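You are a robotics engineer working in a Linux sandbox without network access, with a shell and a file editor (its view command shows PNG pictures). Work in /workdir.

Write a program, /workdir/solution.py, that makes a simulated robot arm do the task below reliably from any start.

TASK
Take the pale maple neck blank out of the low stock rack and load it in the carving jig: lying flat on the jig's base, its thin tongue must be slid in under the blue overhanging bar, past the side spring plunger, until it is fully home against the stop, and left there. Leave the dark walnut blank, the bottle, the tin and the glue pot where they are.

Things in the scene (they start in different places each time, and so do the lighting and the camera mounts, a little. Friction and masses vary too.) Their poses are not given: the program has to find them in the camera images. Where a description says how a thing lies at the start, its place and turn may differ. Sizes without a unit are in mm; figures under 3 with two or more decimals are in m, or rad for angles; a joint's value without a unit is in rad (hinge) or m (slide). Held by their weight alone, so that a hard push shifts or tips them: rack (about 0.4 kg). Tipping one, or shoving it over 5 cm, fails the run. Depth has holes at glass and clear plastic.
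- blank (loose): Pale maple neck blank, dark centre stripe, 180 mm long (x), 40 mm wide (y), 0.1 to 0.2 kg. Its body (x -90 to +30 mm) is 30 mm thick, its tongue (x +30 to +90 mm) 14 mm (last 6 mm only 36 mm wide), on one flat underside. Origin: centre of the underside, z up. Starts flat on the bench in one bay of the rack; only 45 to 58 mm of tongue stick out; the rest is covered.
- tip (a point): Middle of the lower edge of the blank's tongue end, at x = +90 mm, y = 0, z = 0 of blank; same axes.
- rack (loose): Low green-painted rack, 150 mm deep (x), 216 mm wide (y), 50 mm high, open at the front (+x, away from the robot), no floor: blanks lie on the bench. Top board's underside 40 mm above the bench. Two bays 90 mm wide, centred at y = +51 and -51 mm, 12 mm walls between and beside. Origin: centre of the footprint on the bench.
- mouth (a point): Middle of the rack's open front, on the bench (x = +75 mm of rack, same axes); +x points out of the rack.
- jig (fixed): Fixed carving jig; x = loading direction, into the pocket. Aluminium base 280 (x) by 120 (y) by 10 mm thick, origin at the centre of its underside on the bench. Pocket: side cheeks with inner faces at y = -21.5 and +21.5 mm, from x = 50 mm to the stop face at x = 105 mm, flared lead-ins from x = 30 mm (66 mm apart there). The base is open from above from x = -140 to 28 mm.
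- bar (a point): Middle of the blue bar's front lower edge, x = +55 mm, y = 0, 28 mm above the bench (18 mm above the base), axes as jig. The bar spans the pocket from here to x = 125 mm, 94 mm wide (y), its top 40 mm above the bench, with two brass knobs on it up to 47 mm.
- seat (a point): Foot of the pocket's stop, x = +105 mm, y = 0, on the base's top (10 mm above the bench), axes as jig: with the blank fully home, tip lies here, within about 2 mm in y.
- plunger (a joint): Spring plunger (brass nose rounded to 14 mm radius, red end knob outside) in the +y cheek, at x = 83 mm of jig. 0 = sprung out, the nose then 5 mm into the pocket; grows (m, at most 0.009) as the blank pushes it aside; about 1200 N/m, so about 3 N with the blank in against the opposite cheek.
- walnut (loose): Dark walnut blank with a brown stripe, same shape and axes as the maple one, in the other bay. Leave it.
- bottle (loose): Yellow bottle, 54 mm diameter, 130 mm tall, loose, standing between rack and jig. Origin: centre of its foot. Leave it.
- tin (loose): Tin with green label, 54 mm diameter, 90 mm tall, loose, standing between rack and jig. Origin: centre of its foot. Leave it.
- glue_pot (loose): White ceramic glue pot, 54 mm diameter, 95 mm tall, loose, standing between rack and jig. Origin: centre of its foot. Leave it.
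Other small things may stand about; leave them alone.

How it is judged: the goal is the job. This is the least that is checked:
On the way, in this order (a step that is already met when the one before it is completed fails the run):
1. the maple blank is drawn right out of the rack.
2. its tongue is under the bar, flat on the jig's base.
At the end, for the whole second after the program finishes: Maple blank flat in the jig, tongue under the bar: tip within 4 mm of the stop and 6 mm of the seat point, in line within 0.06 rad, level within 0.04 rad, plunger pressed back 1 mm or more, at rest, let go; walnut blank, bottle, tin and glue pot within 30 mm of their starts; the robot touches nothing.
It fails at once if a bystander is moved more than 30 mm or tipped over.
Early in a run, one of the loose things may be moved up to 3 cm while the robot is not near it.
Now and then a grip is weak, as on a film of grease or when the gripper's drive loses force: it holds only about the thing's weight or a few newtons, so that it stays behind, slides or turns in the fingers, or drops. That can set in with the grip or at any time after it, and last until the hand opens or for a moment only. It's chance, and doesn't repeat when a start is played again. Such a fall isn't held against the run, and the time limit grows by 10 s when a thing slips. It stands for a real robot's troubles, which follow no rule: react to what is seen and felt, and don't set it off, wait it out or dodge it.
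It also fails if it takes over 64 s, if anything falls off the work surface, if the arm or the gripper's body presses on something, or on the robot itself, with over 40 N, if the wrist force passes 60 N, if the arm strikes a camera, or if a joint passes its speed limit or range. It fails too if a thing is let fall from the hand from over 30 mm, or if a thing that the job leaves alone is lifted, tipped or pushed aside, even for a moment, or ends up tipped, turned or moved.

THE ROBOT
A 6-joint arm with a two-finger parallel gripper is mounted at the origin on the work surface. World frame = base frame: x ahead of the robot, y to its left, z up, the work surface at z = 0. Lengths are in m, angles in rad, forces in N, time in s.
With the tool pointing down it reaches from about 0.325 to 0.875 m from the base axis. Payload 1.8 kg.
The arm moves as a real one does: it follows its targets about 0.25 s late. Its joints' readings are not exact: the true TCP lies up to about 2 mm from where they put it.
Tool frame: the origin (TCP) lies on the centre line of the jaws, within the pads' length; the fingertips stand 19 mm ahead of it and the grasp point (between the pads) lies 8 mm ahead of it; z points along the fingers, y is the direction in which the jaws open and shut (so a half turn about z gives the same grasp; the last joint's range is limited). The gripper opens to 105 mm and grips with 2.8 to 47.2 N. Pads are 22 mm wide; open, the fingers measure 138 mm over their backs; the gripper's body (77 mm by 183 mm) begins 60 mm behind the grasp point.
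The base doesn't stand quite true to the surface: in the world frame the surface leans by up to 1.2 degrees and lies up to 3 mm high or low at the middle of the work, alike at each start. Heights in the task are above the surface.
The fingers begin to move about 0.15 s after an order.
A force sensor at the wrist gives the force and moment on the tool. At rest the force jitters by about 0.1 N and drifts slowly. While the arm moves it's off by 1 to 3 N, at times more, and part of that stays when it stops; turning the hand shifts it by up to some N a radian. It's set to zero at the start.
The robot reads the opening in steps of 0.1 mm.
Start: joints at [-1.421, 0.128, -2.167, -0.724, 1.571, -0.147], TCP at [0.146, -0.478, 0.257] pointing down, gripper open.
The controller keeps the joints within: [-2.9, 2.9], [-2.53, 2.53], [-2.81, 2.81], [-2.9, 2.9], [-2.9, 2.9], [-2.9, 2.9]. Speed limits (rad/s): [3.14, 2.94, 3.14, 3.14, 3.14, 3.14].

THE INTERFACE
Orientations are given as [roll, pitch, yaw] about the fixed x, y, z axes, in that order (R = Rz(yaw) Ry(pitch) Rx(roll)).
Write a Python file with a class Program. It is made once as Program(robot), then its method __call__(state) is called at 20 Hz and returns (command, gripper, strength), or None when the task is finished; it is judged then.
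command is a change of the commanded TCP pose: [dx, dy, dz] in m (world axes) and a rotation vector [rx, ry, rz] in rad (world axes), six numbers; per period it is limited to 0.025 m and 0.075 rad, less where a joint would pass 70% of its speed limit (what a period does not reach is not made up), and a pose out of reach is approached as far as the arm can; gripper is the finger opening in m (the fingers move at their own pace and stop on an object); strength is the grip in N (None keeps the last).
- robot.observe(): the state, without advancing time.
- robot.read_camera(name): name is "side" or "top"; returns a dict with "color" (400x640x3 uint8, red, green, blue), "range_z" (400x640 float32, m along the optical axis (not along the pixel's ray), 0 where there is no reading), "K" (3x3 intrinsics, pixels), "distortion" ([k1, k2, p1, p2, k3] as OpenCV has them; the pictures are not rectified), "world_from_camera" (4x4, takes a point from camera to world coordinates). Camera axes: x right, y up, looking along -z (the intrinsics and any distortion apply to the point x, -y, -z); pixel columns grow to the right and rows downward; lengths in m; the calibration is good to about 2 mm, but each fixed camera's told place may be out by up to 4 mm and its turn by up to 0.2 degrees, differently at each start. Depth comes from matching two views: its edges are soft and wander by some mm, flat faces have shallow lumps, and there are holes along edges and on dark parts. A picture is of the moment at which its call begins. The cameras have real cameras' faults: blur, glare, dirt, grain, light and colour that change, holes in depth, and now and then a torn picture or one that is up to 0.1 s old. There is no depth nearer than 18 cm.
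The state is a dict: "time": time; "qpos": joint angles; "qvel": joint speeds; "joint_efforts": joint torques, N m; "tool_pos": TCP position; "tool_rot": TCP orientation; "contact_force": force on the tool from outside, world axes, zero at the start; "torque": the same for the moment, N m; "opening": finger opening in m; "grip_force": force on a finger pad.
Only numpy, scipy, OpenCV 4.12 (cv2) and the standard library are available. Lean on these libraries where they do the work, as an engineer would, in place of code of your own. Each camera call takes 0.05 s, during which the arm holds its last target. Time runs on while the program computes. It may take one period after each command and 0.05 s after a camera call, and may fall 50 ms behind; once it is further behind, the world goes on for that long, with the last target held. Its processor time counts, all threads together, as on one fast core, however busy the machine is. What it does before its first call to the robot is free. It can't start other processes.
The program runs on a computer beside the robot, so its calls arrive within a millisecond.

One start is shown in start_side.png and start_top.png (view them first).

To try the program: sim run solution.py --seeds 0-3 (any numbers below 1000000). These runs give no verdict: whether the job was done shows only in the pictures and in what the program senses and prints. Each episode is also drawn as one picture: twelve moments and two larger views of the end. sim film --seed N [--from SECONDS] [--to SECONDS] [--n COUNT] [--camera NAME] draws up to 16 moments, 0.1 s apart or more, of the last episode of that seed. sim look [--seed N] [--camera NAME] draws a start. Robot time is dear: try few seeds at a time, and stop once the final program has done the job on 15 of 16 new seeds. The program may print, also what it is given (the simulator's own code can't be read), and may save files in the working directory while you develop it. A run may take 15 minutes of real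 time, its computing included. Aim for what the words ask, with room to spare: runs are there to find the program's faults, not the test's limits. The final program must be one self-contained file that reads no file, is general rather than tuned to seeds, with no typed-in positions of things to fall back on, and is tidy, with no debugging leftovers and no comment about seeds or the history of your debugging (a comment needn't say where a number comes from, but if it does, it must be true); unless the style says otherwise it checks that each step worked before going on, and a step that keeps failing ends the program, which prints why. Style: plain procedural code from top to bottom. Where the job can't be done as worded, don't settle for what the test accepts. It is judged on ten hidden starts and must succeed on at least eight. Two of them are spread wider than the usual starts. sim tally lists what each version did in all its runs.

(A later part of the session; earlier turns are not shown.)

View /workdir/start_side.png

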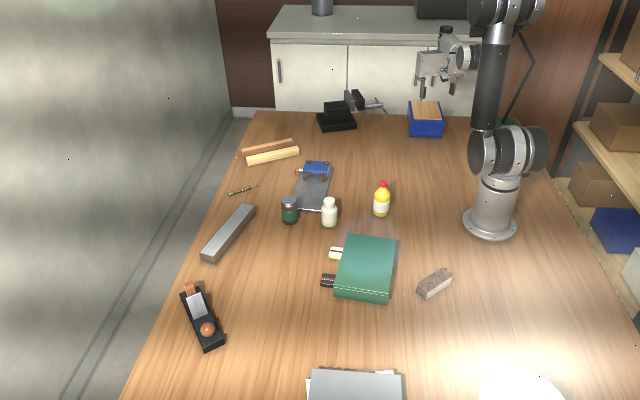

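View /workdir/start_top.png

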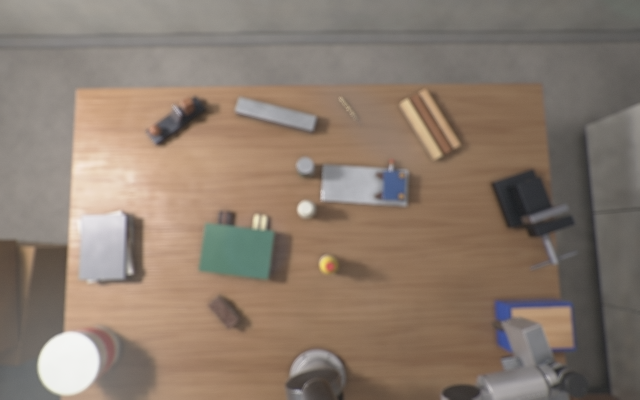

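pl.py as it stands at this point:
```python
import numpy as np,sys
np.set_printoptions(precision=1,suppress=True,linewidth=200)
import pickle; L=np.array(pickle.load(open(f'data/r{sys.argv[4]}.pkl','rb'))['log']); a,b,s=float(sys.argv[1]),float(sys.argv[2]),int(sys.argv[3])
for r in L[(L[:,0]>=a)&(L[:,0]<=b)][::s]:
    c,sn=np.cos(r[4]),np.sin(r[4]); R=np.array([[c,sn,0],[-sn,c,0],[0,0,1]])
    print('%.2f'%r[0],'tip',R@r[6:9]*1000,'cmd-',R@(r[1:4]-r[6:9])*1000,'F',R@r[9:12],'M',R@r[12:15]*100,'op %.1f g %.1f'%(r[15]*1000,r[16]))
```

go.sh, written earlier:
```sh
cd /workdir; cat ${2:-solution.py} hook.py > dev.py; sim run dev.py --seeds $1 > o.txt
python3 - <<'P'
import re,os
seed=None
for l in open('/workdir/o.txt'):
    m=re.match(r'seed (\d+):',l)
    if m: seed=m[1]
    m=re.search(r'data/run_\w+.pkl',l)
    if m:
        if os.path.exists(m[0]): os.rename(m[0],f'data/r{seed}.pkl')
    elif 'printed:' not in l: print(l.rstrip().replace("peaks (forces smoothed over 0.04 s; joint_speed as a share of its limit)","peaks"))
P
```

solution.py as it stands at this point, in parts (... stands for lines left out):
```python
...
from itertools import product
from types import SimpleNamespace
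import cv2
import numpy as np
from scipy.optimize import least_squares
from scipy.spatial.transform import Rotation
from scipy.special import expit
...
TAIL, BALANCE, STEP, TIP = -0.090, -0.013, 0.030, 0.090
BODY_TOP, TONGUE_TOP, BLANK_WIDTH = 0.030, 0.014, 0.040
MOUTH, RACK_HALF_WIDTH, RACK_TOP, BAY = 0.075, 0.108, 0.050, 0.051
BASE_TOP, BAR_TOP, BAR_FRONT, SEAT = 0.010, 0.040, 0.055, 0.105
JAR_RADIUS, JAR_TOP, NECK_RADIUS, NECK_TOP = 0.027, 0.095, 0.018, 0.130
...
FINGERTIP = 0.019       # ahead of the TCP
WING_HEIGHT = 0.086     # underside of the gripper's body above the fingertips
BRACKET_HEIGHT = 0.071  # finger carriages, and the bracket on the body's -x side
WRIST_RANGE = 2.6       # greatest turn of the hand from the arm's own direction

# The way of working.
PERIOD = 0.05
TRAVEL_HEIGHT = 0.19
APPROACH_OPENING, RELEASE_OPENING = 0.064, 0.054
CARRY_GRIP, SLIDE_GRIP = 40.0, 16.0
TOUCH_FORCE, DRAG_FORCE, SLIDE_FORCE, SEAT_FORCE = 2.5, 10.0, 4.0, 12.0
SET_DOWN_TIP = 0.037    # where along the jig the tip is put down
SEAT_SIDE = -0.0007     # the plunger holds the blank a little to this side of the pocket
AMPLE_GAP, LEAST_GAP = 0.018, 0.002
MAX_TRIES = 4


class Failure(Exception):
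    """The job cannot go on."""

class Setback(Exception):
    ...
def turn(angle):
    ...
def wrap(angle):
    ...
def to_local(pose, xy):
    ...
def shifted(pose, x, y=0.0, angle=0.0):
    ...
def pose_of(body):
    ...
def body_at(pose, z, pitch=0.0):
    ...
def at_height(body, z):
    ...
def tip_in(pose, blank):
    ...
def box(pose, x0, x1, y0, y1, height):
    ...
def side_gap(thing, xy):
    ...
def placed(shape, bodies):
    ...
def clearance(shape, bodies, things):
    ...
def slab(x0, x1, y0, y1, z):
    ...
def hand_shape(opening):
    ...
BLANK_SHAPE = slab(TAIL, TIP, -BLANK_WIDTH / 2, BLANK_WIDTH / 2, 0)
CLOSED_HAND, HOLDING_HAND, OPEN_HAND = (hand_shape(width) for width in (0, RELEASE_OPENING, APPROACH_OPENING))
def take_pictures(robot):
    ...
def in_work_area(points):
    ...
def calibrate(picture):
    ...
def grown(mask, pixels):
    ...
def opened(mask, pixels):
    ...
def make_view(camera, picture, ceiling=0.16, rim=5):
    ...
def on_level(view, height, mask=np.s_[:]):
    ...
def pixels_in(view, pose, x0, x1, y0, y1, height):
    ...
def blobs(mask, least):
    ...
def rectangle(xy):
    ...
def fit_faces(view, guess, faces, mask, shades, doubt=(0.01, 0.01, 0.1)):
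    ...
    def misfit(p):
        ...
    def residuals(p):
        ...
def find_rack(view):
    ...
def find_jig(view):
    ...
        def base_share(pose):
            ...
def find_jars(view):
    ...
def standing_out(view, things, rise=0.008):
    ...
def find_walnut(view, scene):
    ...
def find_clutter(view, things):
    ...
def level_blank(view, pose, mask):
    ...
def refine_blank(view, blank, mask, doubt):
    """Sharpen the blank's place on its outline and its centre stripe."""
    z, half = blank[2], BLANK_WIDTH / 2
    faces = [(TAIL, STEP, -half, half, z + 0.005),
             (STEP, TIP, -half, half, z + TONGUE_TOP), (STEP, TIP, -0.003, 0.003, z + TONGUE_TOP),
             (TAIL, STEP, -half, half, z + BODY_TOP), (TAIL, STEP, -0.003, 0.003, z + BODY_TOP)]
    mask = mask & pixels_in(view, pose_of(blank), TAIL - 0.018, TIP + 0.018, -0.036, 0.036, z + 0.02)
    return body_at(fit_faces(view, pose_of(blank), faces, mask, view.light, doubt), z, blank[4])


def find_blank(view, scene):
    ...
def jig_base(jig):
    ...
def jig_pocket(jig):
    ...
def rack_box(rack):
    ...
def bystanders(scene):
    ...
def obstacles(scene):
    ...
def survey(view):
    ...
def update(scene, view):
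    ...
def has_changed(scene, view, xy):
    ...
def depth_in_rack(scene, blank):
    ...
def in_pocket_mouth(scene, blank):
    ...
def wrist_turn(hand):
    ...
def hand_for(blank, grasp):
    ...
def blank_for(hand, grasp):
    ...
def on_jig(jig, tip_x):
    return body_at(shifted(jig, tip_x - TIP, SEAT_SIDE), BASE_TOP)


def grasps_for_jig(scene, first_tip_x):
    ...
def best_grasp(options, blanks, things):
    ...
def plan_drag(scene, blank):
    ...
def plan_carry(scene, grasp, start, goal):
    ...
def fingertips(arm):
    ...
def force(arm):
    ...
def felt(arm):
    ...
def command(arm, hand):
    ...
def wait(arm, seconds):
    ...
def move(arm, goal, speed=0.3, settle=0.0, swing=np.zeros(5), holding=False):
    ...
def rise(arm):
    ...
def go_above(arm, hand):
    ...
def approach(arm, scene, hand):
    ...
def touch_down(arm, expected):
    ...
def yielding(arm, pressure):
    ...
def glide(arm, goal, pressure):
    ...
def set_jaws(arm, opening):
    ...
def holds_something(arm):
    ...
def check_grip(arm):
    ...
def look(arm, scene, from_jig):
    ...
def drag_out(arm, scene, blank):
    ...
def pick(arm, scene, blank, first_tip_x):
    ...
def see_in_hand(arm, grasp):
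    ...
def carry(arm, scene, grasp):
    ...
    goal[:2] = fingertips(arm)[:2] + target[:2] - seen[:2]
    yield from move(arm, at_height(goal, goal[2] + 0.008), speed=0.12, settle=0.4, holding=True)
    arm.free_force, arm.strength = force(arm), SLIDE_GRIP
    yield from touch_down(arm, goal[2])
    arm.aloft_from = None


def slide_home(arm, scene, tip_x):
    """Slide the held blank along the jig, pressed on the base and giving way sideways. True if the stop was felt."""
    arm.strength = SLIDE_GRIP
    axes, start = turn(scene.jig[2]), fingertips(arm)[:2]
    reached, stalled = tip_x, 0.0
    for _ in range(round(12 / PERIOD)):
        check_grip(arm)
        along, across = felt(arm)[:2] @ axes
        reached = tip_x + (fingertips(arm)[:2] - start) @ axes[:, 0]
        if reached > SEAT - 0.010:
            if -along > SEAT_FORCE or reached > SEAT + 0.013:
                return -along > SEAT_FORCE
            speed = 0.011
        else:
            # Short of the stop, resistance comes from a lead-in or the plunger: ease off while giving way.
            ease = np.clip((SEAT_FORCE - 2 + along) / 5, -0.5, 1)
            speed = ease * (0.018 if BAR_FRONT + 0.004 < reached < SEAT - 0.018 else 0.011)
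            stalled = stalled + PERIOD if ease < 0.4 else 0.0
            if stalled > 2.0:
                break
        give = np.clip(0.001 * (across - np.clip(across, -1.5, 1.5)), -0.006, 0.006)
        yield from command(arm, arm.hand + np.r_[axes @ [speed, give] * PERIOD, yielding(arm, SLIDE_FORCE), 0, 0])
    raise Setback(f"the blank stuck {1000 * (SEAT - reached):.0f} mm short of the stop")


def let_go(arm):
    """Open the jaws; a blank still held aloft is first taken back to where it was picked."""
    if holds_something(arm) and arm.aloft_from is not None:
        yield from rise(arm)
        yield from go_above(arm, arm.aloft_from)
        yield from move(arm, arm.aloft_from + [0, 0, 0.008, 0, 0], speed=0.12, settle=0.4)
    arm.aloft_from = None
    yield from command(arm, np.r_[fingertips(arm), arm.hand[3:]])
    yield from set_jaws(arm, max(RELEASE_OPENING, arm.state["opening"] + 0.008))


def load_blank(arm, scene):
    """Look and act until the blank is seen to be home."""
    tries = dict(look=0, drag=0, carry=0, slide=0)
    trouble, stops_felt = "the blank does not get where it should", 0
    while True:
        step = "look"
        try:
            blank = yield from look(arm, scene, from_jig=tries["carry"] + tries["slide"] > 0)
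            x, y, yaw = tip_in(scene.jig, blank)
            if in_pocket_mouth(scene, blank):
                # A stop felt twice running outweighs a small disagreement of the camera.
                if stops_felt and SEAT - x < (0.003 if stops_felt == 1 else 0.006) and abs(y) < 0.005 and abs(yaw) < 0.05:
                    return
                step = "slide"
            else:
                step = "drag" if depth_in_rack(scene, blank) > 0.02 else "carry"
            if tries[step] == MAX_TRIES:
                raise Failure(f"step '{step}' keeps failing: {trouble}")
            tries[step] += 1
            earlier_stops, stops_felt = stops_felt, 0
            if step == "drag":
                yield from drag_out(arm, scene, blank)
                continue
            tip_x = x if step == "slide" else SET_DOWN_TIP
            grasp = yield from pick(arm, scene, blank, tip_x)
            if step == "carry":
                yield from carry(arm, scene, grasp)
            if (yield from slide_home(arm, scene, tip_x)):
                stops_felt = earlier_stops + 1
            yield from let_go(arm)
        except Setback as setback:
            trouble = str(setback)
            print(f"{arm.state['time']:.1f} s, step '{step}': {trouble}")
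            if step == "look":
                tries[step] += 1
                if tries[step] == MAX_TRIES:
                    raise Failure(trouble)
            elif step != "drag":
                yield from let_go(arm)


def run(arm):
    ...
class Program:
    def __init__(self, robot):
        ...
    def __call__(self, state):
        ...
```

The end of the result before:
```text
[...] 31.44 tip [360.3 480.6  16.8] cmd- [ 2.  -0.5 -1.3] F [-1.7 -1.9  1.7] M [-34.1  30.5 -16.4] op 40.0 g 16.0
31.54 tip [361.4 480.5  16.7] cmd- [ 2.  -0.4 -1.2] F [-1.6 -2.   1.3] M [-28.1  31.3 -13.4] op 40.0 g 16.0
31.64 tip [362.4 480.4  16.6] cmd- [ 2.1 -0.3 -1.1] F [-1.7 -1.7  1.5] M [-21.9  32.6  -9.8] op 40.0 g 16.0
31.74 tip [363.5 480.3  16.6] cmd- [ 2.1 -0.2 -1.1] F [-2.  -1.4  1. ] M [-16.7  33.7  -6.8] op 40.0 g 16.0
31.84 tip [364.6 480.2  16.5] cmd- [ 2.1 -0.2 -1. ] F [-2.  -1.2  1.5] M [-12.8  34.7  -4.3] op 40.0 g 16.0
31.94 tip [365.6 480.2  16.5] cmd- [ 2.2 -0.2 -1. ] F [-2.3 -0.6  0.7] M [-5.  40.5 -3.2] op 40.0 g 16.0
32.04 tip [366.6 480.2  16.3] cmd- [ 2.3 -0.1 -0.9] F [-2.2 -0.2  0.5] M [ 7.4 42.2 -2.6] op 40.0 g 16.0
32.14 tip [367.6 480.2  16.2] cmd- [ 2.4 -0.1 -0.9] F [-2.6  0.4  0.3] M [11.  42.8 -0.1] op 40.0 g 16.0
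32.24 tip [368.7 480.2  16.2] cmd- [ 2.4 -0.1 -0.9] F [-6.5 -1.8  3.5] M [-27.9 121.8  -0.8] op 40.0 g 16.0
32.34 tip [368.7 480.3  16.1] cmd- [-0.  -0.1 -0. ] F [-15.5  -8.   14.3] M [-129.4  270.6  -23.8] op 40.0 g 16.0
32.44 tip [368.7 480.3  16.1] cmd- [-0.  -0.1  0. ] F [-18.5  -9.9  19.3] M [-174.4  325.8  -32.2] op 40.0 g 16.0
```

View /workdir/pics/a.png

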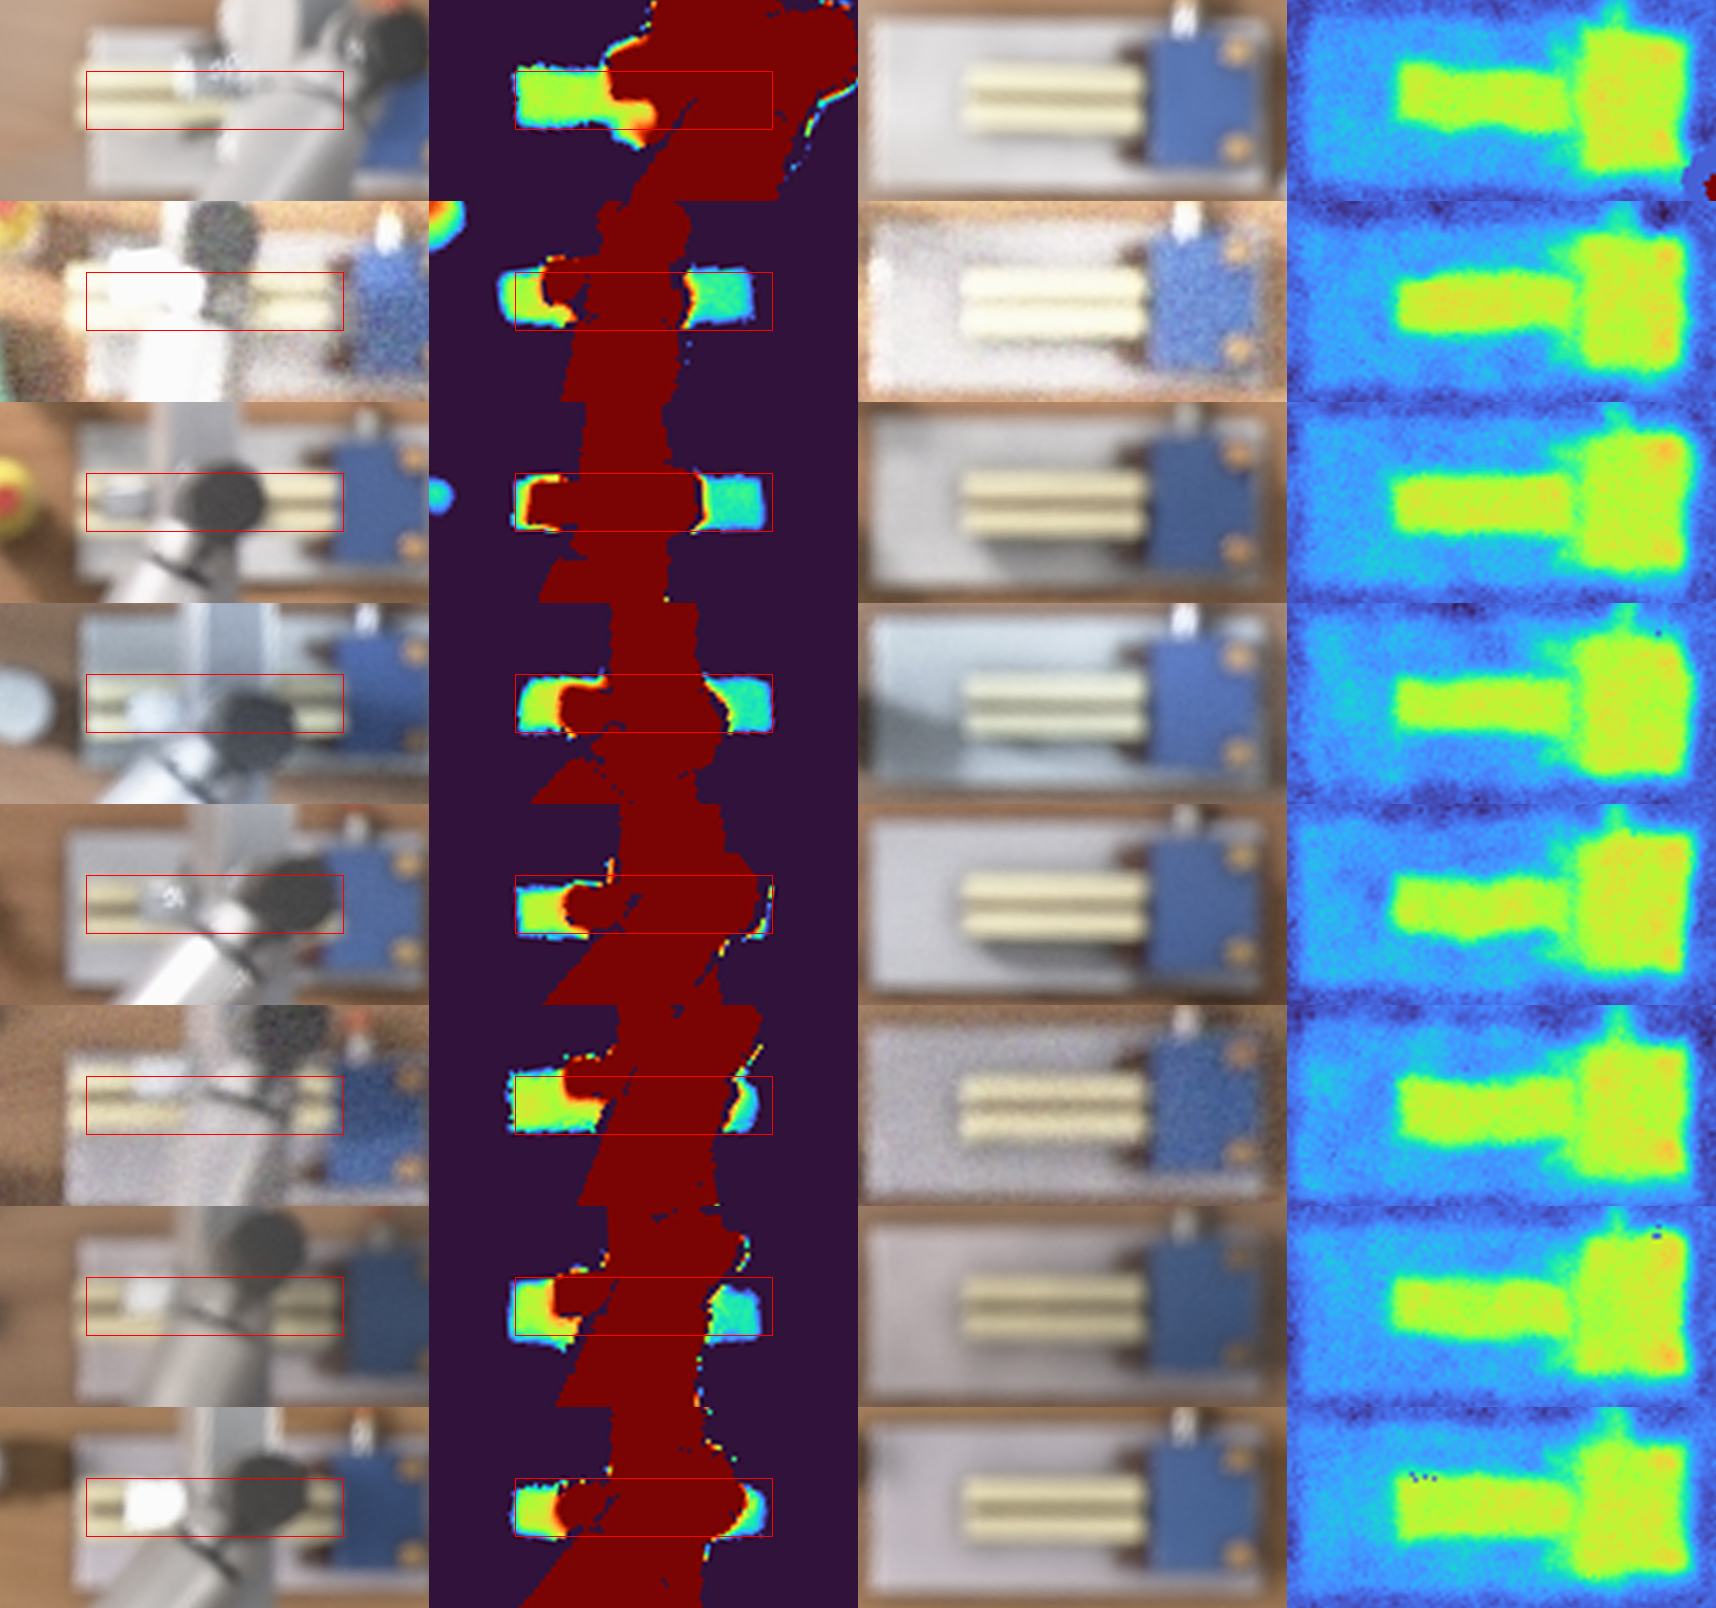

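```bash
cd /workdir; cat > t7.py <<'E'
import pickle,glob,re
from solution import *
np.set_printoptions(precision=1,suppress=True,linewidth=220)
cases=[]
for f in sorted(glob.glob('data/r[0-9]*.pkl')):
    D=pickle.load(open(f,'rb'))
    if len(D.get('inhand',[]))!=1 or f in('data/r9.pkl',): continue
    cam=calibrate(D['pics'][0][1]); k,e=D['inhand'][0]; t,p=D['pics'][k]; L=np.array(D['log']); jig=D['scene'].jig
    h0=L[np.searchsorted(L[:,0],t-.01)]
    tc=[ev[2] for ev in D['ev'] if ev[0]=='carry'][0]
    M=L[(L[:,0]>tc)&(L[:,0]<tc+9)]; F=(M[:,9:11]-L[np.searchsorted(L[:,0],tc-.5),9:11])@turn(jig[2])
    x=to_local(jig,M[:,6:8])[:,0]; i=np.where((F[:,0]<-6)&(x-x[0]>.045))[0]
    if not len(i): continue
    d=to_local(jig,M[i[0],6:8])-to_local(jig,h0[6:8])
    truth=np.array([SEAT-TIP,-.001])-d-to_local(jig,e[:2])
    cases.append((f[6:-4],cam,p,e,truth))
print([c[0] for c in cases]); print('truth',np.array([c[4] for c in cases]).T*1000)
import solution
def variant(name,side,hw,rim,ceil,shade,box_=(.018,.036),dx=.006):
    out=[]
    for n,cam,p,e,truth in cases:
        v=make_view(cam,p,ceiling=e[2]+BODY_TOP+ceil,rim=rim); z=e[2]; half=.02
        faces=([(TAIL,STEP,-half,half,z+.005)] if side else [])+[(STEP,TIP,-half,half,z+TONGUE_TOP),(STEP,TIP,-.003,.003,z+TONGUE_TOP),(TAIL,STEP,-half,half,z+BODY_TOP),(TAIL,STEP,-.003,.003,z+BODY_TOP)]
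        m=pixels_in(v,pose_of(e),TAIL-box_[0],TIP+box_[0],-box_[1],box_[1],z+.02)
        if hw=='none': v.height=v.height*0
        elif hw=='clip': v.height=np.maximum(v.height,z-.0)
        elif hw=='only': v.light=v.light*0
        r=fit_faces(v,pose_of(e),faces,m,getattr(v,shade) if shade!='both' else np.dstack([v.light,v.tint]),(dx,.006,0))
        out.append(to_local(pose_of(e),r[:2])-truth)
    o=np.array(out)*1000; print(name.ljust(22),'mean',o.mean(0),'sd',o.std(0),'x',o[:,0],'y',o[:,1])
variant('now',1,'',2,.025,'light')
variant('noside',0,'',2,.025,'light')
variant('noside noheight',0,'none',2,.025,'light')
variant('noside clip',0,'clip',2,.025,'light')
variant('height only',0,'only',2,.025,'light')
variant('noside noh both',0,'none',2,.025,'both')
variant('noside both',0,'',2,.025,'both')
variant('noside noh tint',0,'none',2,.025,'tint')
variant('noside noh rim0',0,'none',0,.025,'light')
variant('noside noh rim4',0,'none',3,.012,'light')
variant('noside noh both big',0,'none',2,.025,'both',(.026,.04))
E
python3 t7.py
```

```text
['0', '1', '11', '12', '19', '2', '20', '23', '3', '30', '31', '32', '33']
truth [[-14.9  -8.9   2.1 -12.4 -12.2 -11.3  -1.3   2.6  -0.8  -1.9 -10.8  -7.7 -10.5]
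 [  2.6  -7.3  -4.9  -0.9   1.2   3.5  -0.3  -1.9  -0.1  -3.1   4.6  -3.7  -1.8]]
now                    mean [ 4.2 -0.4] sd [5.8 0.8] x [ 14.7   2.7   1.5   6.8   9.2   5.9   4.3   4.1   3.6 -11.    3.7   0.1   9.7] y [-0.3  0.1 -0.2 -0.2  0.2 -0.6 -1.4 -0.8 -0.2 -2.  -0.4  1.2 -1.1]
noside                 mean [ 4.  -0.5] sd [4.  0.7] x [13.3  1.9  1.8  8.6  7.7  5.7  2.8  2.6  1.9 -1.4  1.5 -0.9  6.8] y [-0.8 -0.2 -0.  -0.2  0.1 -0.6 -1.3 -1.1 -0.6 -1.5 -0.8  1.3 -1.1]
noside noheight        mean [1.9 0.3] sd [4.3 3.7] x [12.2  1.4 -5.   3.9  4.2  6.3  1.8  2.7  1.7 -4.2  0.5 -1.4  0.8] y [-0.2  0.  10.6 -1.1  2.5 -0.2 -0.9 -0.6 -0.4 -0.9 -0.4  2.8 -6.8]
noside clip            mean [ 3.5 -0. ] sd [4.1 2.1] x [13.8  2.3 -3.7  3.8  4.7  6.9  1.9  3.4  2.1 -1.3  1.4  2.7  7.1] y [-0.3 -0.1  5.7 -0.9  1.3 -0.3 -0.9 -0.8 -0.5 -1.2 -0.6  1.7 -3.7]
height only            mean [ 4.8 -1.8] sd [3.9 1.1] x [13.9  2.6  1.6  9.7  9.1  5.2  3.5  2.   3.  -0.4  3.2  1.6  7.1] y [-1.8 -1.4  0.  -0.  -1.3 -2.1 -1.2 -3.1 -3.5 -2.2 -3.2 -2.3 -1.4]
noside noh both        mean [3.1 0.2] sd [4.9 3.2] x [12.1  2.3 -5.5  5.3 10.2  6.7  0.9  2.2  1.8 -5.2  1.4  5.9  2.5] y [-0.9 -0.2 10.7 -1.1  0.3 -0.6 -0.4 -1.  -0.5 -1.4 -0.9  2.2 -3. ]
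noside both            mean [ 4.4 -0.8] sd [3.9 0.7] x [13.1  2.4  1.3  7.9  9.8  6.   2.5  2.2  1.9 -2.4  1.9  4.7  5.5] y [-1.2 -0.4  0.1 -0.5 -0.3 -0.9 -1.1 -1.3 -0.8 -1.7 -1.2  1.  -1.8]
noside noh tint        mean [ 3.9 -1.3] sd [6.1 3.7] x [12.2  3.6 -6.5  8.9 12.1  7.6  3.9  1.2  1.7 -6.5 -1.4 11.   3. ] y [-3.4 -4.6 10.1  0.3 -1.5 -4.  -2.8 -2.8 -2.7 -3.2 -3.3  1.   0.4]
noside noh rim0        mean [ 1.1 -0.1] sd [4.7 2.4] x [12.6  1.2 -7.   3.3  3.3  6.2  1.5 -3.6  1.8 -3.7  0.8 -1.2 -1.1] y [-0.2  0.1  4.8 -1.3  2.4 -0.2 -1.8 -1.1 -0.4 -1.  -0.4  2.8 -5.4]
noside noh rim4        mean [ 1.4 -0.3] sd [8.3 2.8] x [ 12.2   1.4 -23.6   4.5   8.3   6.1   2.1   3.    1.8  -4.    0.3  -0.4   7.1] y [-0.2 -0.   2.7 -1.1  3.8 -0.5 -0.8 -0.6 -0.3 -0.8 -0.4  2.4 -8.7]
noside noh both big    mean [ 2.  -0.4] sd [6.9 2.1] x [ 12.1   1.8 -12.5   2.1  13.    6.2   0.9   2.2   1.8 -10.4   0.4   6.3   2.7] y [-0.8 -0.3  5.2 -1.9  0.2 -0.6 -0.  -0.9 -0.5 -1.4 -0.7  1.2 -4.6]
```

```bash
cd /workdir; cat > t8.py <<'E'
import pickle,glob,solution
from solution import *
np.set_printoptions(precision=1,suppress=True,linewidth=220)
out=[]
for f in sorted(glob.glob('data/r[0-9]*.pkl')):
    D=pickle.load(open(f,'rb')); cam=calibrate(D['pics'][0][1]); sc=survey(make_view(cam,D['pics'][0][1])); v=make_view(cam,D['pics'][-1][1]); update(sc,v)
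    try: out.append(tip_in(sc.jig,find_blank(v,sc))*1000)
    except Setback as e: print(f,e)
o=np.array(out); print(o.T,o.mean(0),o.std(0))
E
python3 t8.py; python3 - <<'E'
s=open('solution.py').read()
def rep(a,b):
    global s
    assert s.count(a)==1,(s.count(a),a)
    s=s.replace(a,b)
def between(a,b,new):
    global s
    i=s.index(a); j=s.index(b,i); s=s[:i]+new+s[j:]
rep("""    faces = [(TAIL, STEP, -half, half, z + 0.005),
             (STEP""","    faces = [(STEP")
rep("40.0, 16.0","40.0, 22.0")
rep("SEAT_SIDE = -0.0007     # the plunger holds the blank a little to this side of the pocket\n","")
rep("tip_x - TIP, SEAT_SIDE)","tip_x - TIP)")
between("def slide_home","def let_go",'''def slide_home(arm, scene, tip_x):
    """Slide the held blank along the jig, pressed on the base and giving way sideways, until the stop is felt."""
    arm.strength = SLIDE_GRIP
    axes, start = turn(scene.jig[2]), fingertips(arm)[:2]
    side_push, snags = 0.0, 0

    def step(velocity):
        check_grip(arm)
        yield from command(arm, arm.hand + np.r_[axes @ velocity * PERIOD, yielding(arm, SLIDE_FORCE), 0, 0])

    for _ in range(round(14 / PERIOD)):
        along, across = felt(arm)[:2] @ axes
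        short = SEAT - tip_x - (fingertips(arm)[:2] - start) @ axes[:, 0]
        if short < -0.014:
            raise Setback("the stop was not felt")
        if -along < SEAT_FORCE:
            if -along < SEAT_FORCE / 2:
                side_push += 0.3 * (across - side_push)
            give = np.clip(0.001 * (across - np.clip(across, -1.5, 1.5)), -0.006, 0.006)
            yield from step([0.018 if 0.018 < short < 0.045 else 0.011, give])
        elif short < 0.012:
            return
        elif snags < 2:
            # Caught on a corner: draw back, stepping the way the lead-in was pushing.
            snags += 1
            for _ in range(round(0.8 / PERIOD)):
                yield from step([-0.018, np.copysign(0.003, side_push)])
        else:
            break
    raise Setback(f"the blank stuck {1000 * short:.0f} mm short of the stop")


''')
rep("""            if (yield from slide_home(arm, scene, tip_x)):
                stops_felt = earlier_stops + 1
""","""            yield from slide_home(arm, scene, tip_x)
            stops_felt = earlier_stops + 1
""")
open('solution.py','w').write(s)
E
python3 t8.py; bash go.sh 0,9,34-39 | grep -v -e drawn -e touch, -e drag_out -e 'carry from'
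```

```text
[[106.1 106.7 108.8 102.9 104.5 103.8 107.7 102.3 104.7 103.6 106.4 102.7 105.1 106.2]
 [ -1.1   1.4  -0.8  -1.1   0.   -0.3  -3.   -1.6  -1.2  -1.   -0.6  -1.4  -1.7   1.6]
 [-24.    2.2  -0.2  -5.3   4.4  -0.3 -13.2  -1.1  -3.6  -4.8  -1.   -7.   -4.3  11.7]] [105.1  -0.8  -3.3] [1.9 1.2 8. ]
[[106.  106.8 105.2 104.1 104.9 105.1 107.3 103.1 104.9 104.9 105.5 104.7 106.3 105.8]
 [ -1.5   0.1  -0.7  -1.2  -0.2  -0.6  -3.1  -1.7  -1.4  -1.3  -0.9  -2.1  -1.8   1.2]
 [-27.7  -0.    1.5  -5.2   1.1  -2.3 -11.3  -3.5  -5.1  -6.3  -1.8 -13.2  -5.1  14. ]] [105.3  -1.1  -4.6] [1.  1.  8.9]
seed 0: ran (33.83 s, 0.43 s of it while the program computed)
  peaks: {'wrist_N': 22.56, 'joint_speed': 0.58}
    3.55 look: rack-tip [ 0.1245 -0.0405  0.0419] jig-tip [-0.2448 -0.0211  1.1232] z,pitch [0. 0.] in rack 0.1303
    15.12 look: rack-tip [ 0.2628 -0.0366  0.0298] jig-tip [-0.1835  0.1029  1.1108] z,pitch [0. 0.] in rack -0.0079
    19.18 pick from 15.1 (-0.013, 0.009, 0.4, 0.0)
    21.78 in hand: seen-expected [-0.0023  0.0018] 0.000 z 0.074 dz,pitch [0. 0.]
    29.73 slide None from 23.8 end x 0.1082 dy -0.0025 Fx mid -3.4 Fy -4.5..4.6 Fz -4.2..19.9
    32.28 look: rack-tip [ 0.31   -0.3384 -1.0793] jig-tip [ 0.1067 -0.0012 -0.0051] z,pitch [0.01 0.  ] in rack -inf
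    The blank is home in the jig.
seed 9: ran (40.33 s, 0.33 s of it while the program computed)
  peaks: {'wrist_N': 21.28, 'joint_speed': 0.51}
    3.40 look: rack-tip [0.1324 0.0625 0.0305] jig-tip [-0.3919  0.0293  1.8013] z,pitch [0. 0.] in rack 0.1225
    14.90 look: rack-tip [0.2779 0.0692 0.0461] jig-tip [-0.4271  0.171   1.8161] z,pitch [0. 0.] in rack -0.0231
    19.62 pick from 14.9 (-0.013, 0.009, 0.0, 0.0)
    24.12 in hand: seen-expected [-0.008   0.0035] 0.000 z 0.073 dz,pitch [0. 0.]
    36.22 slide None from 26.2 end x 0.1074 dy -0.0005 Fx mid -18.4 Fy -10.4..7.0 Fz -1.7..16.1
    38.77 look: rack-tip [ 0.006  -0.4186 -1.7573] jig-tip [0.1049 0.0011 0.0145] z,pitch [0.01 0.  ] in rack -inf
    The blank is home in the jig.
seed 34: ran (29.77 s, 0.33 s of it while the program computed)
  peaks: {'wrist_N': 13.02, 'joint_speed': 0.58}
    3.57 look: rack-tip [0.1258 0.0633 0.0605] jig-tip [-0.702   0.1598  1.3422] z,pitch [0. 0.] in rack 0.1289
    13.87 look: rack-tip [0.2731 0.07   0.0506] jig-tip [-0.6666  0.3028  1.3327] z,pitch [0. 0.] in rack -0.0183
    18.48 pick from 13.9 (-0.013, 0.009, 0.0, 0.0)
    19.0 s, step 'carry': the blank slipped out of the jaws
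    23.77 look: rack-tip [0.2727 0.0664 0.057 ] jig-tip [-0.6629  0.3017  1.3369] z,pitch [0. 0.] in rack -0.0180
    Stopped: the arm does not reach where it is sent.
seed 35: ran (36.11 s, 0.26 s of it while the program computed)
  peaks: {'wrist_N': 16.72, 'joint_speed': 0.58}
    3.55 look: rack-tip [0.1239 0.0525 0.032 ] jig-tip [-0.557  -0.3429  2.0851] z,pitch [0. 0.] in rack 0.1310
    14.50 look: rack-tip [0.2755 0.0583 0.0538] jig-tip [-0.6328 -0.2112  2.1085] z,pitch [0. 0.] in rack -0.0208
    19.16 pick from 14.5 (-0.013, 0.009, 0.0, 0.0)
    24.26 in hand: seen-expected [-0.003  -0.0036] 0.000 z 0.118 dz,pitch [0. 0.]
    32.01 slide None from 26.3 end x 0.1058 dy -0.0043 Fx mid -9.0 Fy -5.1..6.6 Fz -0.4..16.8
    34.56 look: rack-tip [ 0.1218 -0.6934 -2.0515] jig-tip [ 0.1052 -0.0007 -0.0013] z,pitch [0.01 0.  ] in rack -inf
    The blank is home in the jig.
seed 36: ran (36.3 s, 0.35 s of it while the program computed)
  peaks: {'wrist_N': 23.99, 'joint_speed': 0.58}
    3.56 look: rack-tip [ 0.1231 -0.0473  0.0333] jig-tip [-0.5425 -0.1066  1.7507] z,pitch [0. 0.] in rack 0.1318
    14.97 look: rack-tip [ 0.2796 -0.0382  0.0588] jig-tip [-0.5733  0.0467  1.7741] z,pitch [0. 0.] in rack -0.0249
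    19.68 pick from 15.0 (-0.013, 0.009, 0.0, 0.0)
    24.08 in hand: seen-expected [-0.    -0.002] 0.000 z 0.073 dz,pitch [0. 0.]
    32.18 slide None from 26.2 end x 0.1081 dy -0.0017 Fx mid -2.4 Fy -7.5..1.0 Fz -0.2..12.1
    34.73 look: rack-tip [ 0.1366 -0.7023 -1.7159] jig-tip [ 0.1052 -0.0009 -0.0036] z,pitch [0.01 0.  ] in rack -inf
    The blank is home in the jig.
seed 37: ran (37.33 s, 0.28 s of it while the program computed)
  peaks: {'wrist_N': 26.96, 'joint_speed': 0.58}
    3.55 look: rack-tip [ 0.1193 -0.0562 -0.0017] jig-tip [-0.5307 -0.1449  1.7681] z,pitch [0. 0.] in rack 0.1357
    15.28 look: rack-tip [ 0.2762 -0.0492 -0.0315] jig-tip [-0.5661  0.0069  1.7302] z,pitch [0. 0.] in rack -0.0213
    19.88 pick from 15.3 (-0.013, 0.009, 0.0, 0.0)
    23.48 in hand: seen-expected [-0.0077 -0.0003] 0.000 z 0.118 dz,pitch [0. 0.]
    33.28 slide None from 25.8 end x 0.1032 dy -0.0035 Fx mid -16.8 Fy -8.3..1.2 Fz -3.6..21.8
    35.83 look: rack-tip [ 0.1347 -0.7116 -1.7602] jig-tip [ 0.1095 -0.0011  0.0079] z,pitch [0.01 0.  ] in rack -inf
    The blank is home in the jig.
seed 38: ran (35.49 s, 0.34 s of it while the program computed)
  peaks: {'wrist_N': 23.78, 'joint_speed': 0.58}
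    3.56 look: rack-tip [ 0.1338  0.0481 -0.0067] jig-tip [-0.5425 -0.0312  1.6469] z,pitch [0. 0.] in rack 0.1212
    14.62 look: rack-tip [0.279  0.056  0.0086] jig-tip [-0.5623  0.113   1.6627] z,pitch [0. 0.] in rack -0.0240
    19.34 pick from 14.6 (-0.013, 0.009, 0.0, 0.0)
    23.29 in hand: seen-expected [-0.0066 -0.0005] 0.000 z 0.118 dz,pitch [0. 0.]
    31.39 slide None from 25.7 end x 0.1060 dy -0.0022 Fx mid -3.6 Fy -8.2..1.7 Fz -0.5..14.3
    33.94 look: rack-tip [ 0.109  -0.5996 -1.6589] jig-tip [ 0.1048 -0.0007 -0.0027] z,pitch [0.01 0.  ] in rack -inf
    The blank is home in the jig.
seed 39: ran (36.65 s, 0.25 s of it while the program computed)
  peaks: {'wrist_N': 20.95, 'joint_speed': 0.58}
    3.56 look: rack-tip [ 0.1277  0.0545 -0.0424] jig-tip [-0.5453  0.1016  1.3822] z,pitch [0. 0.] in rack 0.1272
    13.76 look: rack-tip [ 0.2748  0.0601 -0.0391] jig-tip [-0.5297  0.2478  1.3905] z,pitch [0. 0.] in rack -0.0199
    18.45 pick from 13.8 (-0.013, 0.009, 0.0, 0.0)
    22.30 in hand: seen-expected [ 0.0006 -0.0047] 0.000 z 0.118 dz,pitch [0. 0.]
    32.60 slide None from 24.8 end x 0.1059 dy -0.0044 Fx mid -12.9 Fy -6.5..3.3 Fz -2.2..21.3
    35.15 look: rack-tip [ 0.1214 -0.6016 -1.4158] jig-tip [0.103  0.0004 0.0101] z,pitch [0.01 0.  ] in rack -inf
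    The blank is home in the jig.
8 run
```

```bash
cd /workdir; python3 pl.py 18.1 19.3 2 34; echo;  python3 pl.py 22.1 30.5 4 39; echo; python3 pl.py 23.3 30.5 4 37; sed -i "s/if len(D.get.*/if len(D.get('inhand',[]))!=1: continue/; /^variant/d" t7.py; echo "variant('noside',0,'',2,.025,'light')" >> t7.py; python3 t7.py
```

```text
18.12 tip [570.6 382.   10.7] cmd- [-1.   1.6 -1.7] F [ 0.5 -0.2 -0. ] M [ 1.1  0.1 -1. ] op 64.0 g 0.0
18.23 tip [570.5 381.9  10.2] cmd- [-0.8  1.6 -1.2] F [ 0.6 -0.   0.2] M [ 0.9 -0.  -1. ] op 52.2 g 0.0
18.32 tip [570.5 382.   10.1] cmd- [-0.8  1.6 -1.1] F [ 0.8 -0.4  0.6] M [-1.1 -4.7 -1.6] op 39.8 g 40.0
18.43 tip [570.4 382.   10.1] cmd- [-0.8  1.6 -1.1] F [ 0.3 -0.4  1.7] M [ 2.9  5.5 -2. ] op 39.8 g 40.0
18.52 tip [570.5 382.   10.1] cmd- [-0.8  1.6  0.8] F [0.6 0.  1. ] M [12.1 -2.3  0.4] op 40.0 g 10.3
18.62 tip [570.5 382.   10.1] cmd- [-0.8  1.6 14.7] F [0.7 0.1 0.7] M [12.9 -2.3 -0. ] op 40.0 g 6.4
18.73 tip [570.4 382.   10.4] cmd- [-0.7  1.6 37.2] F [ 0.6  0.1 -1.3] M [ 8.2 -0.6 -0.6] op 40.0 g 6.3
18.82 tip [569.9 381.8  18.2] cmd- [-0.3  1.8 56. ] F [-0.5 -0.6 -2.1] M [-4.6 -0.5 -0.1] op 40.0 g 6.3
18.93 tip [571.  382.6  38.5] cmd- [-1.3  1.  61.1] F [ 1.1 -0.4 -1.8] M [-0.8 -0.4 -1.6] op 23.8 g 0.0
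19.02 tip [572.1 383.3  63.6] cmd- [ -0.3  -0.3 -12.7] F [ 1.6 -1.  -0.7] M [ 1.3 -1.3 -1.4] op 3.0 g 0.0
19.12 tip [572.9 384.1  86.3] cmd- [ -1.2  -1.  -35.4] F [ 2.1 -0.5  1.7] M [ 0.6  0.2 -1.7] op 0.5 g 0.0
19.23 tip [572.9 384.   91.1] cmd- [ -1.2  -1.  -40.2] F [ 0.9 -0.2 -0.1] M [ 0.8 -1.3 -1.6] op 4.6 g 0.0

22.10 tip [157.  418.4 127.3] cmd- [ 2.   0.8 -1.3] F [-0.3  0.5 -1.9] M [ 0.2 -1.5  0.3] op 39.8 g 40.0
22.30 tip [158.9 419.1 127.2] cmd- [ 0.1  0.1 -1.2] F [ 0.   0.2 -1.3] M [-0.5 -0.9  0.4] op 39.8 g 40.0
22.65 tip [159.3 419.  126. ] cmd- [ -0.4   0.9 -13.9] F [ 0.1  0.1 -0.9] M [ 0.7 -1.3  0.2] op 39.8 g 40.0
22.85 tip [161.7 422.9 117. ] cmd- [ -3.   -1.6 -36.1] F [ 0.5 -0.7 -1. ] M [-1.6  0.8 -0.3] op 39.8 g 40.0
23.05 tip [163.4 425.2  89.7] cmd- [ -4.9  -2.3 -42.1] F [-0.1 -0.2 -1.1] M [-1.7  0.5  0.1] op 39.8 g 40.0
23.25 tip [163.7 425.   56. ] cmd- [ -5.3  -1.1 -28. ] F [-0.4  0.3 -1.4] M [-0.1 -1.   0.5] op 39.8 g 40.0
23.45 tip [162.1 421.8  31.9] cmd- [-3.7  2.1 -4.9] F [ 0.  -0.  -1.5] M [-1.9 -0.6  0. ] op 39.8 g 40.0
23.65 tip [161.9 423.3  28.9] cmd- [-3.5  0.6 -1.9] F [-0.1 -0.1 -1.3] M [-0.4 -0.8  0.3] op 39.8 g 40.0
23.85 tip [160.3 424.8  29.2] cmd- [-1.9 -0.9 -3.7] F [-0.1  0.1 -1.8] M [-0.7  0.2  1. ] op 39.8 g 22.0
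24.05 tip [159.4 424.6  27.2] cmd- [-1.  -0.7 -3.7] F [ 0.2  0.1 -1.7] M [-0.9 -0.5 -0.2] op 39.8 g 22.0
24.25 tip [159.  424.1  24.8] cmd- [-0.6 -0.2 -3.3] F [ 0.2  0.3 -1.6] M [-0.7 -0.1  0.5] op 39.8 g 22.0
24.45 tip [158.8 423.7  22.6] cmd- [-0.4  0.2 -3.1] F [ 0.2 -0.  -1.6] M [-0.6  0.  -0.6] op 39.8 g 22.0
24.65 tip [158.5 423.3  20.5] cmd- [-0.1  0.6 -3. ] F [ 0.1 -0.  -1.8] M [-0.3 -0.4 -0. ] op 39.8 g 22.0
24.85 tip [158.7 423.7  19. ] cmd- [ 0.2  0.2 -0.9] F [-1.2 -2.  12.2] M [-71.8  34.6  -1.6] op 39.8 g 22.0
25.05 tip [158.9 424.1  19. ] cmd- [ 2.2 -0.4 -0.2] F [-1.8 -2.8 17.1] M [-93.6  50.   -2.4] op 39.8 g 22.0
25.25 tip [158.9 424.1  19. ] cmd- [ 4.4 -0.6  0.7] F [-1.4 -2.2 16.4] M [-79.9  44.2  -9.3] op 39.8 g 22.0
25.45 tip [159.2 424.6  19.1] cmd- [ 6.3 -1.2  1.3] F [-0.5 -0.4 10.1] M [-33.8  27.3  -9.1] op 39.8 g 22.0
25.65 tip [160.  424.4  19. ] cmd- [ 7.7 -1.   1.7] F [-0.9  0.5  5.2] M [-6.6 27.3 -0.8] op 39.8 g 22.0
25.85 tip [163.1 423.4  19. ] cmd- [ 6.8 -0.   1.8] F [-0.2  0.5 -0.6] M [-0.4 -0.6  1. ] op 39.8 g 22.0
26.05 tip [168.5 423.2  20.6] cmd- [ 3.6  0.2 -0.1] F [-0.1  0.3 -1.1] M [-0.8 -0.3 -0.2] op 39.8 g 22.0
26.25 tip [172.  423.4  21.3] cmd- [ 2.4  0.  -1. ] F [-0.   0.4 -1.7] M [-1.  -0.2  1.5] op 39.8 g 22.0
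26.45 tip [174.4 423.5  21.3] cmd- [ 2.1 -0.1 -1.2] F [ 0.2  0.3 -1.6] M [-0.6 -0.6  0. ] op 39.8 g 22.0
26.65 tip [176.7 423.6  21.3] cmd- [ 2.  -0.2 -1.6] F [-0.3 -0.  -1.5] M [-8.6  7.4 -3.6] op 39.8 g 22.0
26.85 tip [178.4 423.1  20.9] cmd- [ 2.5  0.3 -1.4] F [-4.7 -3.2 -0.8] M [-64.8  86.1 -21.4] op 39.8 g 22.0
27.05 tip [178.9 422.7  20.5] cmd- [ 4.2  0.2 -1.1] F [-13.   -4.1   1.7] M [-84.7 222.1 -17.5] op 39.8 g 22.0
27.25 tip [182.2 422.7  20.9] cmd- [-2.7 -0.3 -1.8] F [-0.7 -4.3 -1.9] M [-91.2  17.8 -38.9] op 39.8 g 22.0
27.45 tip [182.2 422.7  20.9] cmd- [-6.2 -0.9 -2. ] F [-0.8 -4.2 -1.9] M [-88.4  16.5 -39.1] op 39.8 g 22.0
27.65 tip [182.9 423.3  21.6] cmd- [-10.6  -2.1  -3.1] F [ 1.1 -5.4 -2.6] M [-117.    -8.1  -55.5] op 39.8 g 22.0
27.85 tip [179.9 423.2  21.8] cmd- [-11.1  -2.6  -3.5] F [ 1.2 -2.9 -1.6] M [-72.2 -13.5 -34.7] op 39.8 g 22.0
28.05 tip [173.2 422.2  20.5] cmd- [-2.3 -1.6 -2.4] F [ 0.2  0.2 -1.2] M [-1.1  1.8  0.5] op 39.8 g 22.0
28.25 tip [171.8 421.2  19.3] cmd- [ 1.4 -0.7 -1.5] F [ 0.   0.4 -1.3] M [-0.7 -0.5  0.3] op 39.8 g 22.0
28.45 tip [171.7 421.1  19. ] cmd- [ 3.6 -0.6 -1.4] F [0.1 0.4 3.2] M [-8.5 11.5 -3. ] op 39.8 g 22.0
28.65 tip [172.1 421.   19. ] cmd- [ 5.5 -0.5 -1.3] F [-1.2  0.7  6.3] M [-5.6 32.8 -0.5] op 39.8 g 22.0
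28.85 tip [173.9 420.2  19. ] cmd- [ 5.9  0.3 -1.1] F [-1.1  0.8  5.4] M [-5.2 29.4 -0.8] op 39.8 g 22.0
29.05 tip [177.1 420.2  19. ] cmd- [ 4.9  0.3 -1. ] F [-1.5  0.3  4.7] M [-17.9  31.8  -0.9] op 39.8 g 22.0
29.25 tip [180.7 420.5  19. ] cmd- [ 3.4 -0.  -0.8] F [-1.6  0.3  7.2] M [-17.   38.8  -0.3] op 39.8 g 22.0
29.45 tip [182.9 420.6  19. ] cmd- [ 4.1 -0.1 -0.4] F [-2.   0.6  9.8] M [-23.6  49.1  -1. ] op 39.8 g 22.0
29.65 tip [185.7 420.7  18.9] cmd- [ 5.  -0.2  0.1] F [-2.7  0.5 13.9] M [-31.9  62.4  -0.9] op 39.8 g 22.0
29.85 tip [189.1 420.9  18.9] cmd- [ 5.1 -0.4  0.9] F [-3.9 -0.1 19.4] M [-42.3  80.1  -1.5] op 39.8 g 22.0
30.05 tip [192.4 420.6  18.9] cmd- [ 5.4 -0.1  1.9] F [-3.   0.4 15.8] M [-19.3  60.4  -1.6] op 39.8 g 22.0
30.25 tip [195.6 419.7  18.8] cmd- [5.8 0.8 2.6] F [-1.8  0.6  9.6] M [-7.2 31.4  0.2] op 39.8 g 22.0
30.45 tip [198.9 419.2  18.9] cmd- [6.1 1.3 2.8] F [-1.5  1.1  5.2] M [26.5 11.9  7.7] op 39.8 g 22.0

23.33 tip [182.  584.9 126.7] cmd- [ 0.7 -1.4 -0.7] F [-1.2  0.  -2. ] M [ 0.1  0.1 -3.7] op 39.8 g 40.0
23.68 tip [183.  583.8 126.8] cmd- [-0.2 -0.3 -1.8] F [-1.2  0.5 -2. ] M [ 0.3  1.1 -3.6] op 39.8 g 40.0
23.88 tip [183.6 584.5 127.7] cmd- [  0.7  -0.9 -22.3] F [-1.1  0.2 -2. ] M [-1.7  1.2 -3.3] op 39.8 g 40.0
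24.08 tip [185.4 585.8 114.4] cmd- [  1.5  -2.1 -42.3] F [-1.8  0.6 -0.3] M [-0.1  1.5 -3.9] op 39.8 g 40.0
24.28 tip [187.4 584.8  81.3] cmd- [  2.   -1.  -40.4] F [-0.8  0.  -1. ] M [-0.7  1.1 -2.8] op 39.8 g 40.0
24.48 tip [189.2 583.6  49.5] cmd- [  1.2   0.2 -22.5] F [-1.1  0.4 -2.2] M [-0.6  0.3 -3.8] op 39.8 g 40.0
24.68 tip [189.4 581.2  30.1] cmd- [ 1.   2.6 -3.1] F [-0.8  0.5 -2. ] M [-0.3  0.3 -3.3] op 39.8 g 40.0
24.88 tip [189.8 581.9  28. ] cmd- [ 0.6  1.9 -1. ] F [-1.4  0.6 -2. ] M [-0.7  1.2 -3.9] op 39.8 g 40.0
25.08 tip [190.8 583.7  28.3] cmd- [-0.3  0.1 -3.3] F [-1.3  0.4 -1.7] M [ 0.6  0.8 -4. ] op 39.8 g 22.0
25.28 tip [190.8 583.8  26.3] cmd- [-0.4 -0.  -3.3] F [-1.7  0.4 -1.9] M [-0.2  1.7 -3.3] op 39.8 g 22.0
25.48 tip [190.9 583.9  24.2] cmd- [-0.5 -0.1 -3.2] F [-1.1  0.3 -1.9] M [-0.8  0.9 -3. ] op 39.8 g 22.0
25.68 tip [190.9 584.   22.3] cmd- [-0.5 -0.1 -3.3] F [-1.4  0.2 -1.6] M [-0.2  0.6 -3.3] op 39.8 g 22.0
25.88 tip [191.4 584.5  18.6] cmd- [ 0.1 -0.7 -0.6] F [-0.9  0.1  1.3] M [-3.2  0.5 -3.3] op 40.0 g 13.3
26.08 tip [191.9 584.3  18.3] cmd- [ 1.8 -0.5 -0.4] F [-1.7  0.7  0.7] M [ 4.9  9.6 -3.6] op 40.0 g 13.3
26.28 tip [194.5 584.5  18.9] cmd- [ 1.4 -0.7 -1.1] F [-1.4  0.6 -1.1] M [-1.4  2.4 -3.6] op 40.0 g 13.3
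26.48 tip [196.5 584.5  19.1] cmd- [ 1.6 -0.7 -1.5] F [-1.6  0.3 -0.1] M [ 3.7  4.8 -3.1] op 39.8 g 22.0
26.68 tip [198.5 584.3  19.1] cmd- [ 1.8 -0.5 -1.6] F [-1.4  0.4 -0.8] M [ 2.9 -1.1 -3. ] op 39.8 g 22.0
26.88 tip [200.7 584.1  19.3] cmd- [ 1.9 -0.3 -2. ] F [-1.6  0.5 -1.7] M [-0.5  0.3 -3.4] op 39.8 g 22.0
27.08 tip [202.9 584.5  19.1] cmd- [ 1.8 -0.6 -2. ] F [-1.9  0.4  2.5] M [ 1.4  8.6 -2.8] op 39.8 g 22.0
27.28 tip [205.2 584.8  19.1] cmd- [ 1.7 -1.  -2. ] F [-2.2  0.5  3.4] M [ 2.3 17.2 -3.6] op 39.8 g 22.0
27.48 tip [207.4 584.9  19.1] cmd- [ 1.8 -1.  -1.8] F [-2.3  0.4  5.2] M [ 9.8 20.8 -3.2] op 39.8 g 22.0
27.68 tip [208.5 584.8  19.1] cmd- [ 2.8 -1.1 -1.4] F [-10.3  -4.8  12.8] M [-84.9 156.  -30.1] op 39.8 g 22.0
27.88 tip [208.7 584.8  19. ] cmd- [ 1.9 -1.9 -0.5] F [-17.6  -7.1  19.5] M [-151.4  284.1  -42.8] op 39.8 g 22.0
28.08 tip [208.7 584.8  19. ] cmd- [-1.7 -2.5  0.5] F [-18.1  -6.6  19.7] M [-143.8  289.6  -49.9] op 39.8 g 22.0
28.28 tip [208.8 584.8  19. ] cmd- [-5.4 -3.1  1.6] F [-18.1  -6.6  19.6] M [-143.7  289.7  -50.3] op 39.8 g 22.0
28.48 tip [209.  584.   19.1] cmd- [-9.2 -2.9  2.4] F [-0.2  1.4  5. ] M [ 34.1 -28.4  -1.2] op 39.8 g 22.0
28.68 tip [207.7 581.3  19.1] cmd- [-8.5 -0.5  2.5] F [-0.3  0.7  3.1] M [ 23.9 -34.3  -3.2] op 39.8 g 22.0
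28.88 tip [202.7 579.4  19.5] cmd- [-1.4  1.4  2.1] F [-1.3  0.9 -0.8] M [  9.5 -13.3   0.9] op 39.8 g 22.0
29.08 tip [201.6 580.   20.8] cmd- [1.9 0.8 0.6] F [-1.3  0.1 -1.5] M [ 0.7  0.2 -2.9] op 39.8 g 22.0
29.28 tip [201.9 580.1  21.2] cmd- [3.8 0.7 0. ] F [-1.2  0.2 -1.9] M [ 0.4  0.9 -2.8] op 39.8 g 22.0
29.48 tip [201.8 580.   21.1] cmd- [ 6.1  0.8 -0.2] F [-1.2  0.3 -1.9] M [ 0.   0.5 -2.8] op 39.8 g 22.0
29.68 tip [204.6 581.   22.3] cmd- [ 5.5 -0.2 -1.6] F [-0.9  0.2 -1.9] M [ 1.4  0.4 -2.7] op 39.8 g 22.0
29.88 tip [209.5 581.7  23.7] cmd- [ 2.9 -0.9 -3.3] F [-2.4  0.1 -4.9] M [-2.3 46.8 -3. ] op 39.8 g 22.0
30.08 tip [212.9 582.3  24.5] cmd- [ 1.6 -1.5 -4.5] F [-2.   0.  -4.4] M [-5.7 37.5 -3.6] op 39.8 g 22.0
30.28 tip [215.2 582.   22.6] cmd- [ 2.2 -1.2 -2.9] F [-1.2  0.7 -2.1] M [-0.8  0.9 -3.1] op 39.8 g 22.0
30.48 tip [217.6 581.3  21.2] cmd- [ 3.4 -0.5 -1.7] F [-1.3  0.1 -2.4] M [-0.4  0.5 -2.9] op 39.8 g 22.0
['0', '1', '11', '12', '19', '2', '20', '23', '3', '30', '31', '32', '33', '35', '36', '37', '38', '39']
truth [[ -6.2  -8.9   2.1 -12.4 -12.2 -11.3  -1.3   2.6  -0.8  -1.9 -10.8  -7.7 -10.5  -4.3  -4.9  -6.8  -8.7  -0.5]
 [  2.6  -7.3  -4.9  -0.9   1.2   3.5  -0.3  -1.9  -0.1  -3.1   4.6  -3.7  -1.8  -1.3  -2.2   1.6  -0.3  -1.3]]
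noside                 mean [ 2.9 -0.8] sd [2.8 1. ] x [ 4.   1.9  1.8  8.6  7.7  5.7  2.8  2.6  1.9 -1.4  1.5 -0.9  6.8  1.2  4.9 -0.9  2.1  1.2] y [-0.9 -0.2 -0.  -0.2  0.1 -0.6 -1.3 -1.1 -0.6 -1.5 -0.8  1.3 -1.1 -2.2  0.1 -1.9 -0.1 -3.4]
```

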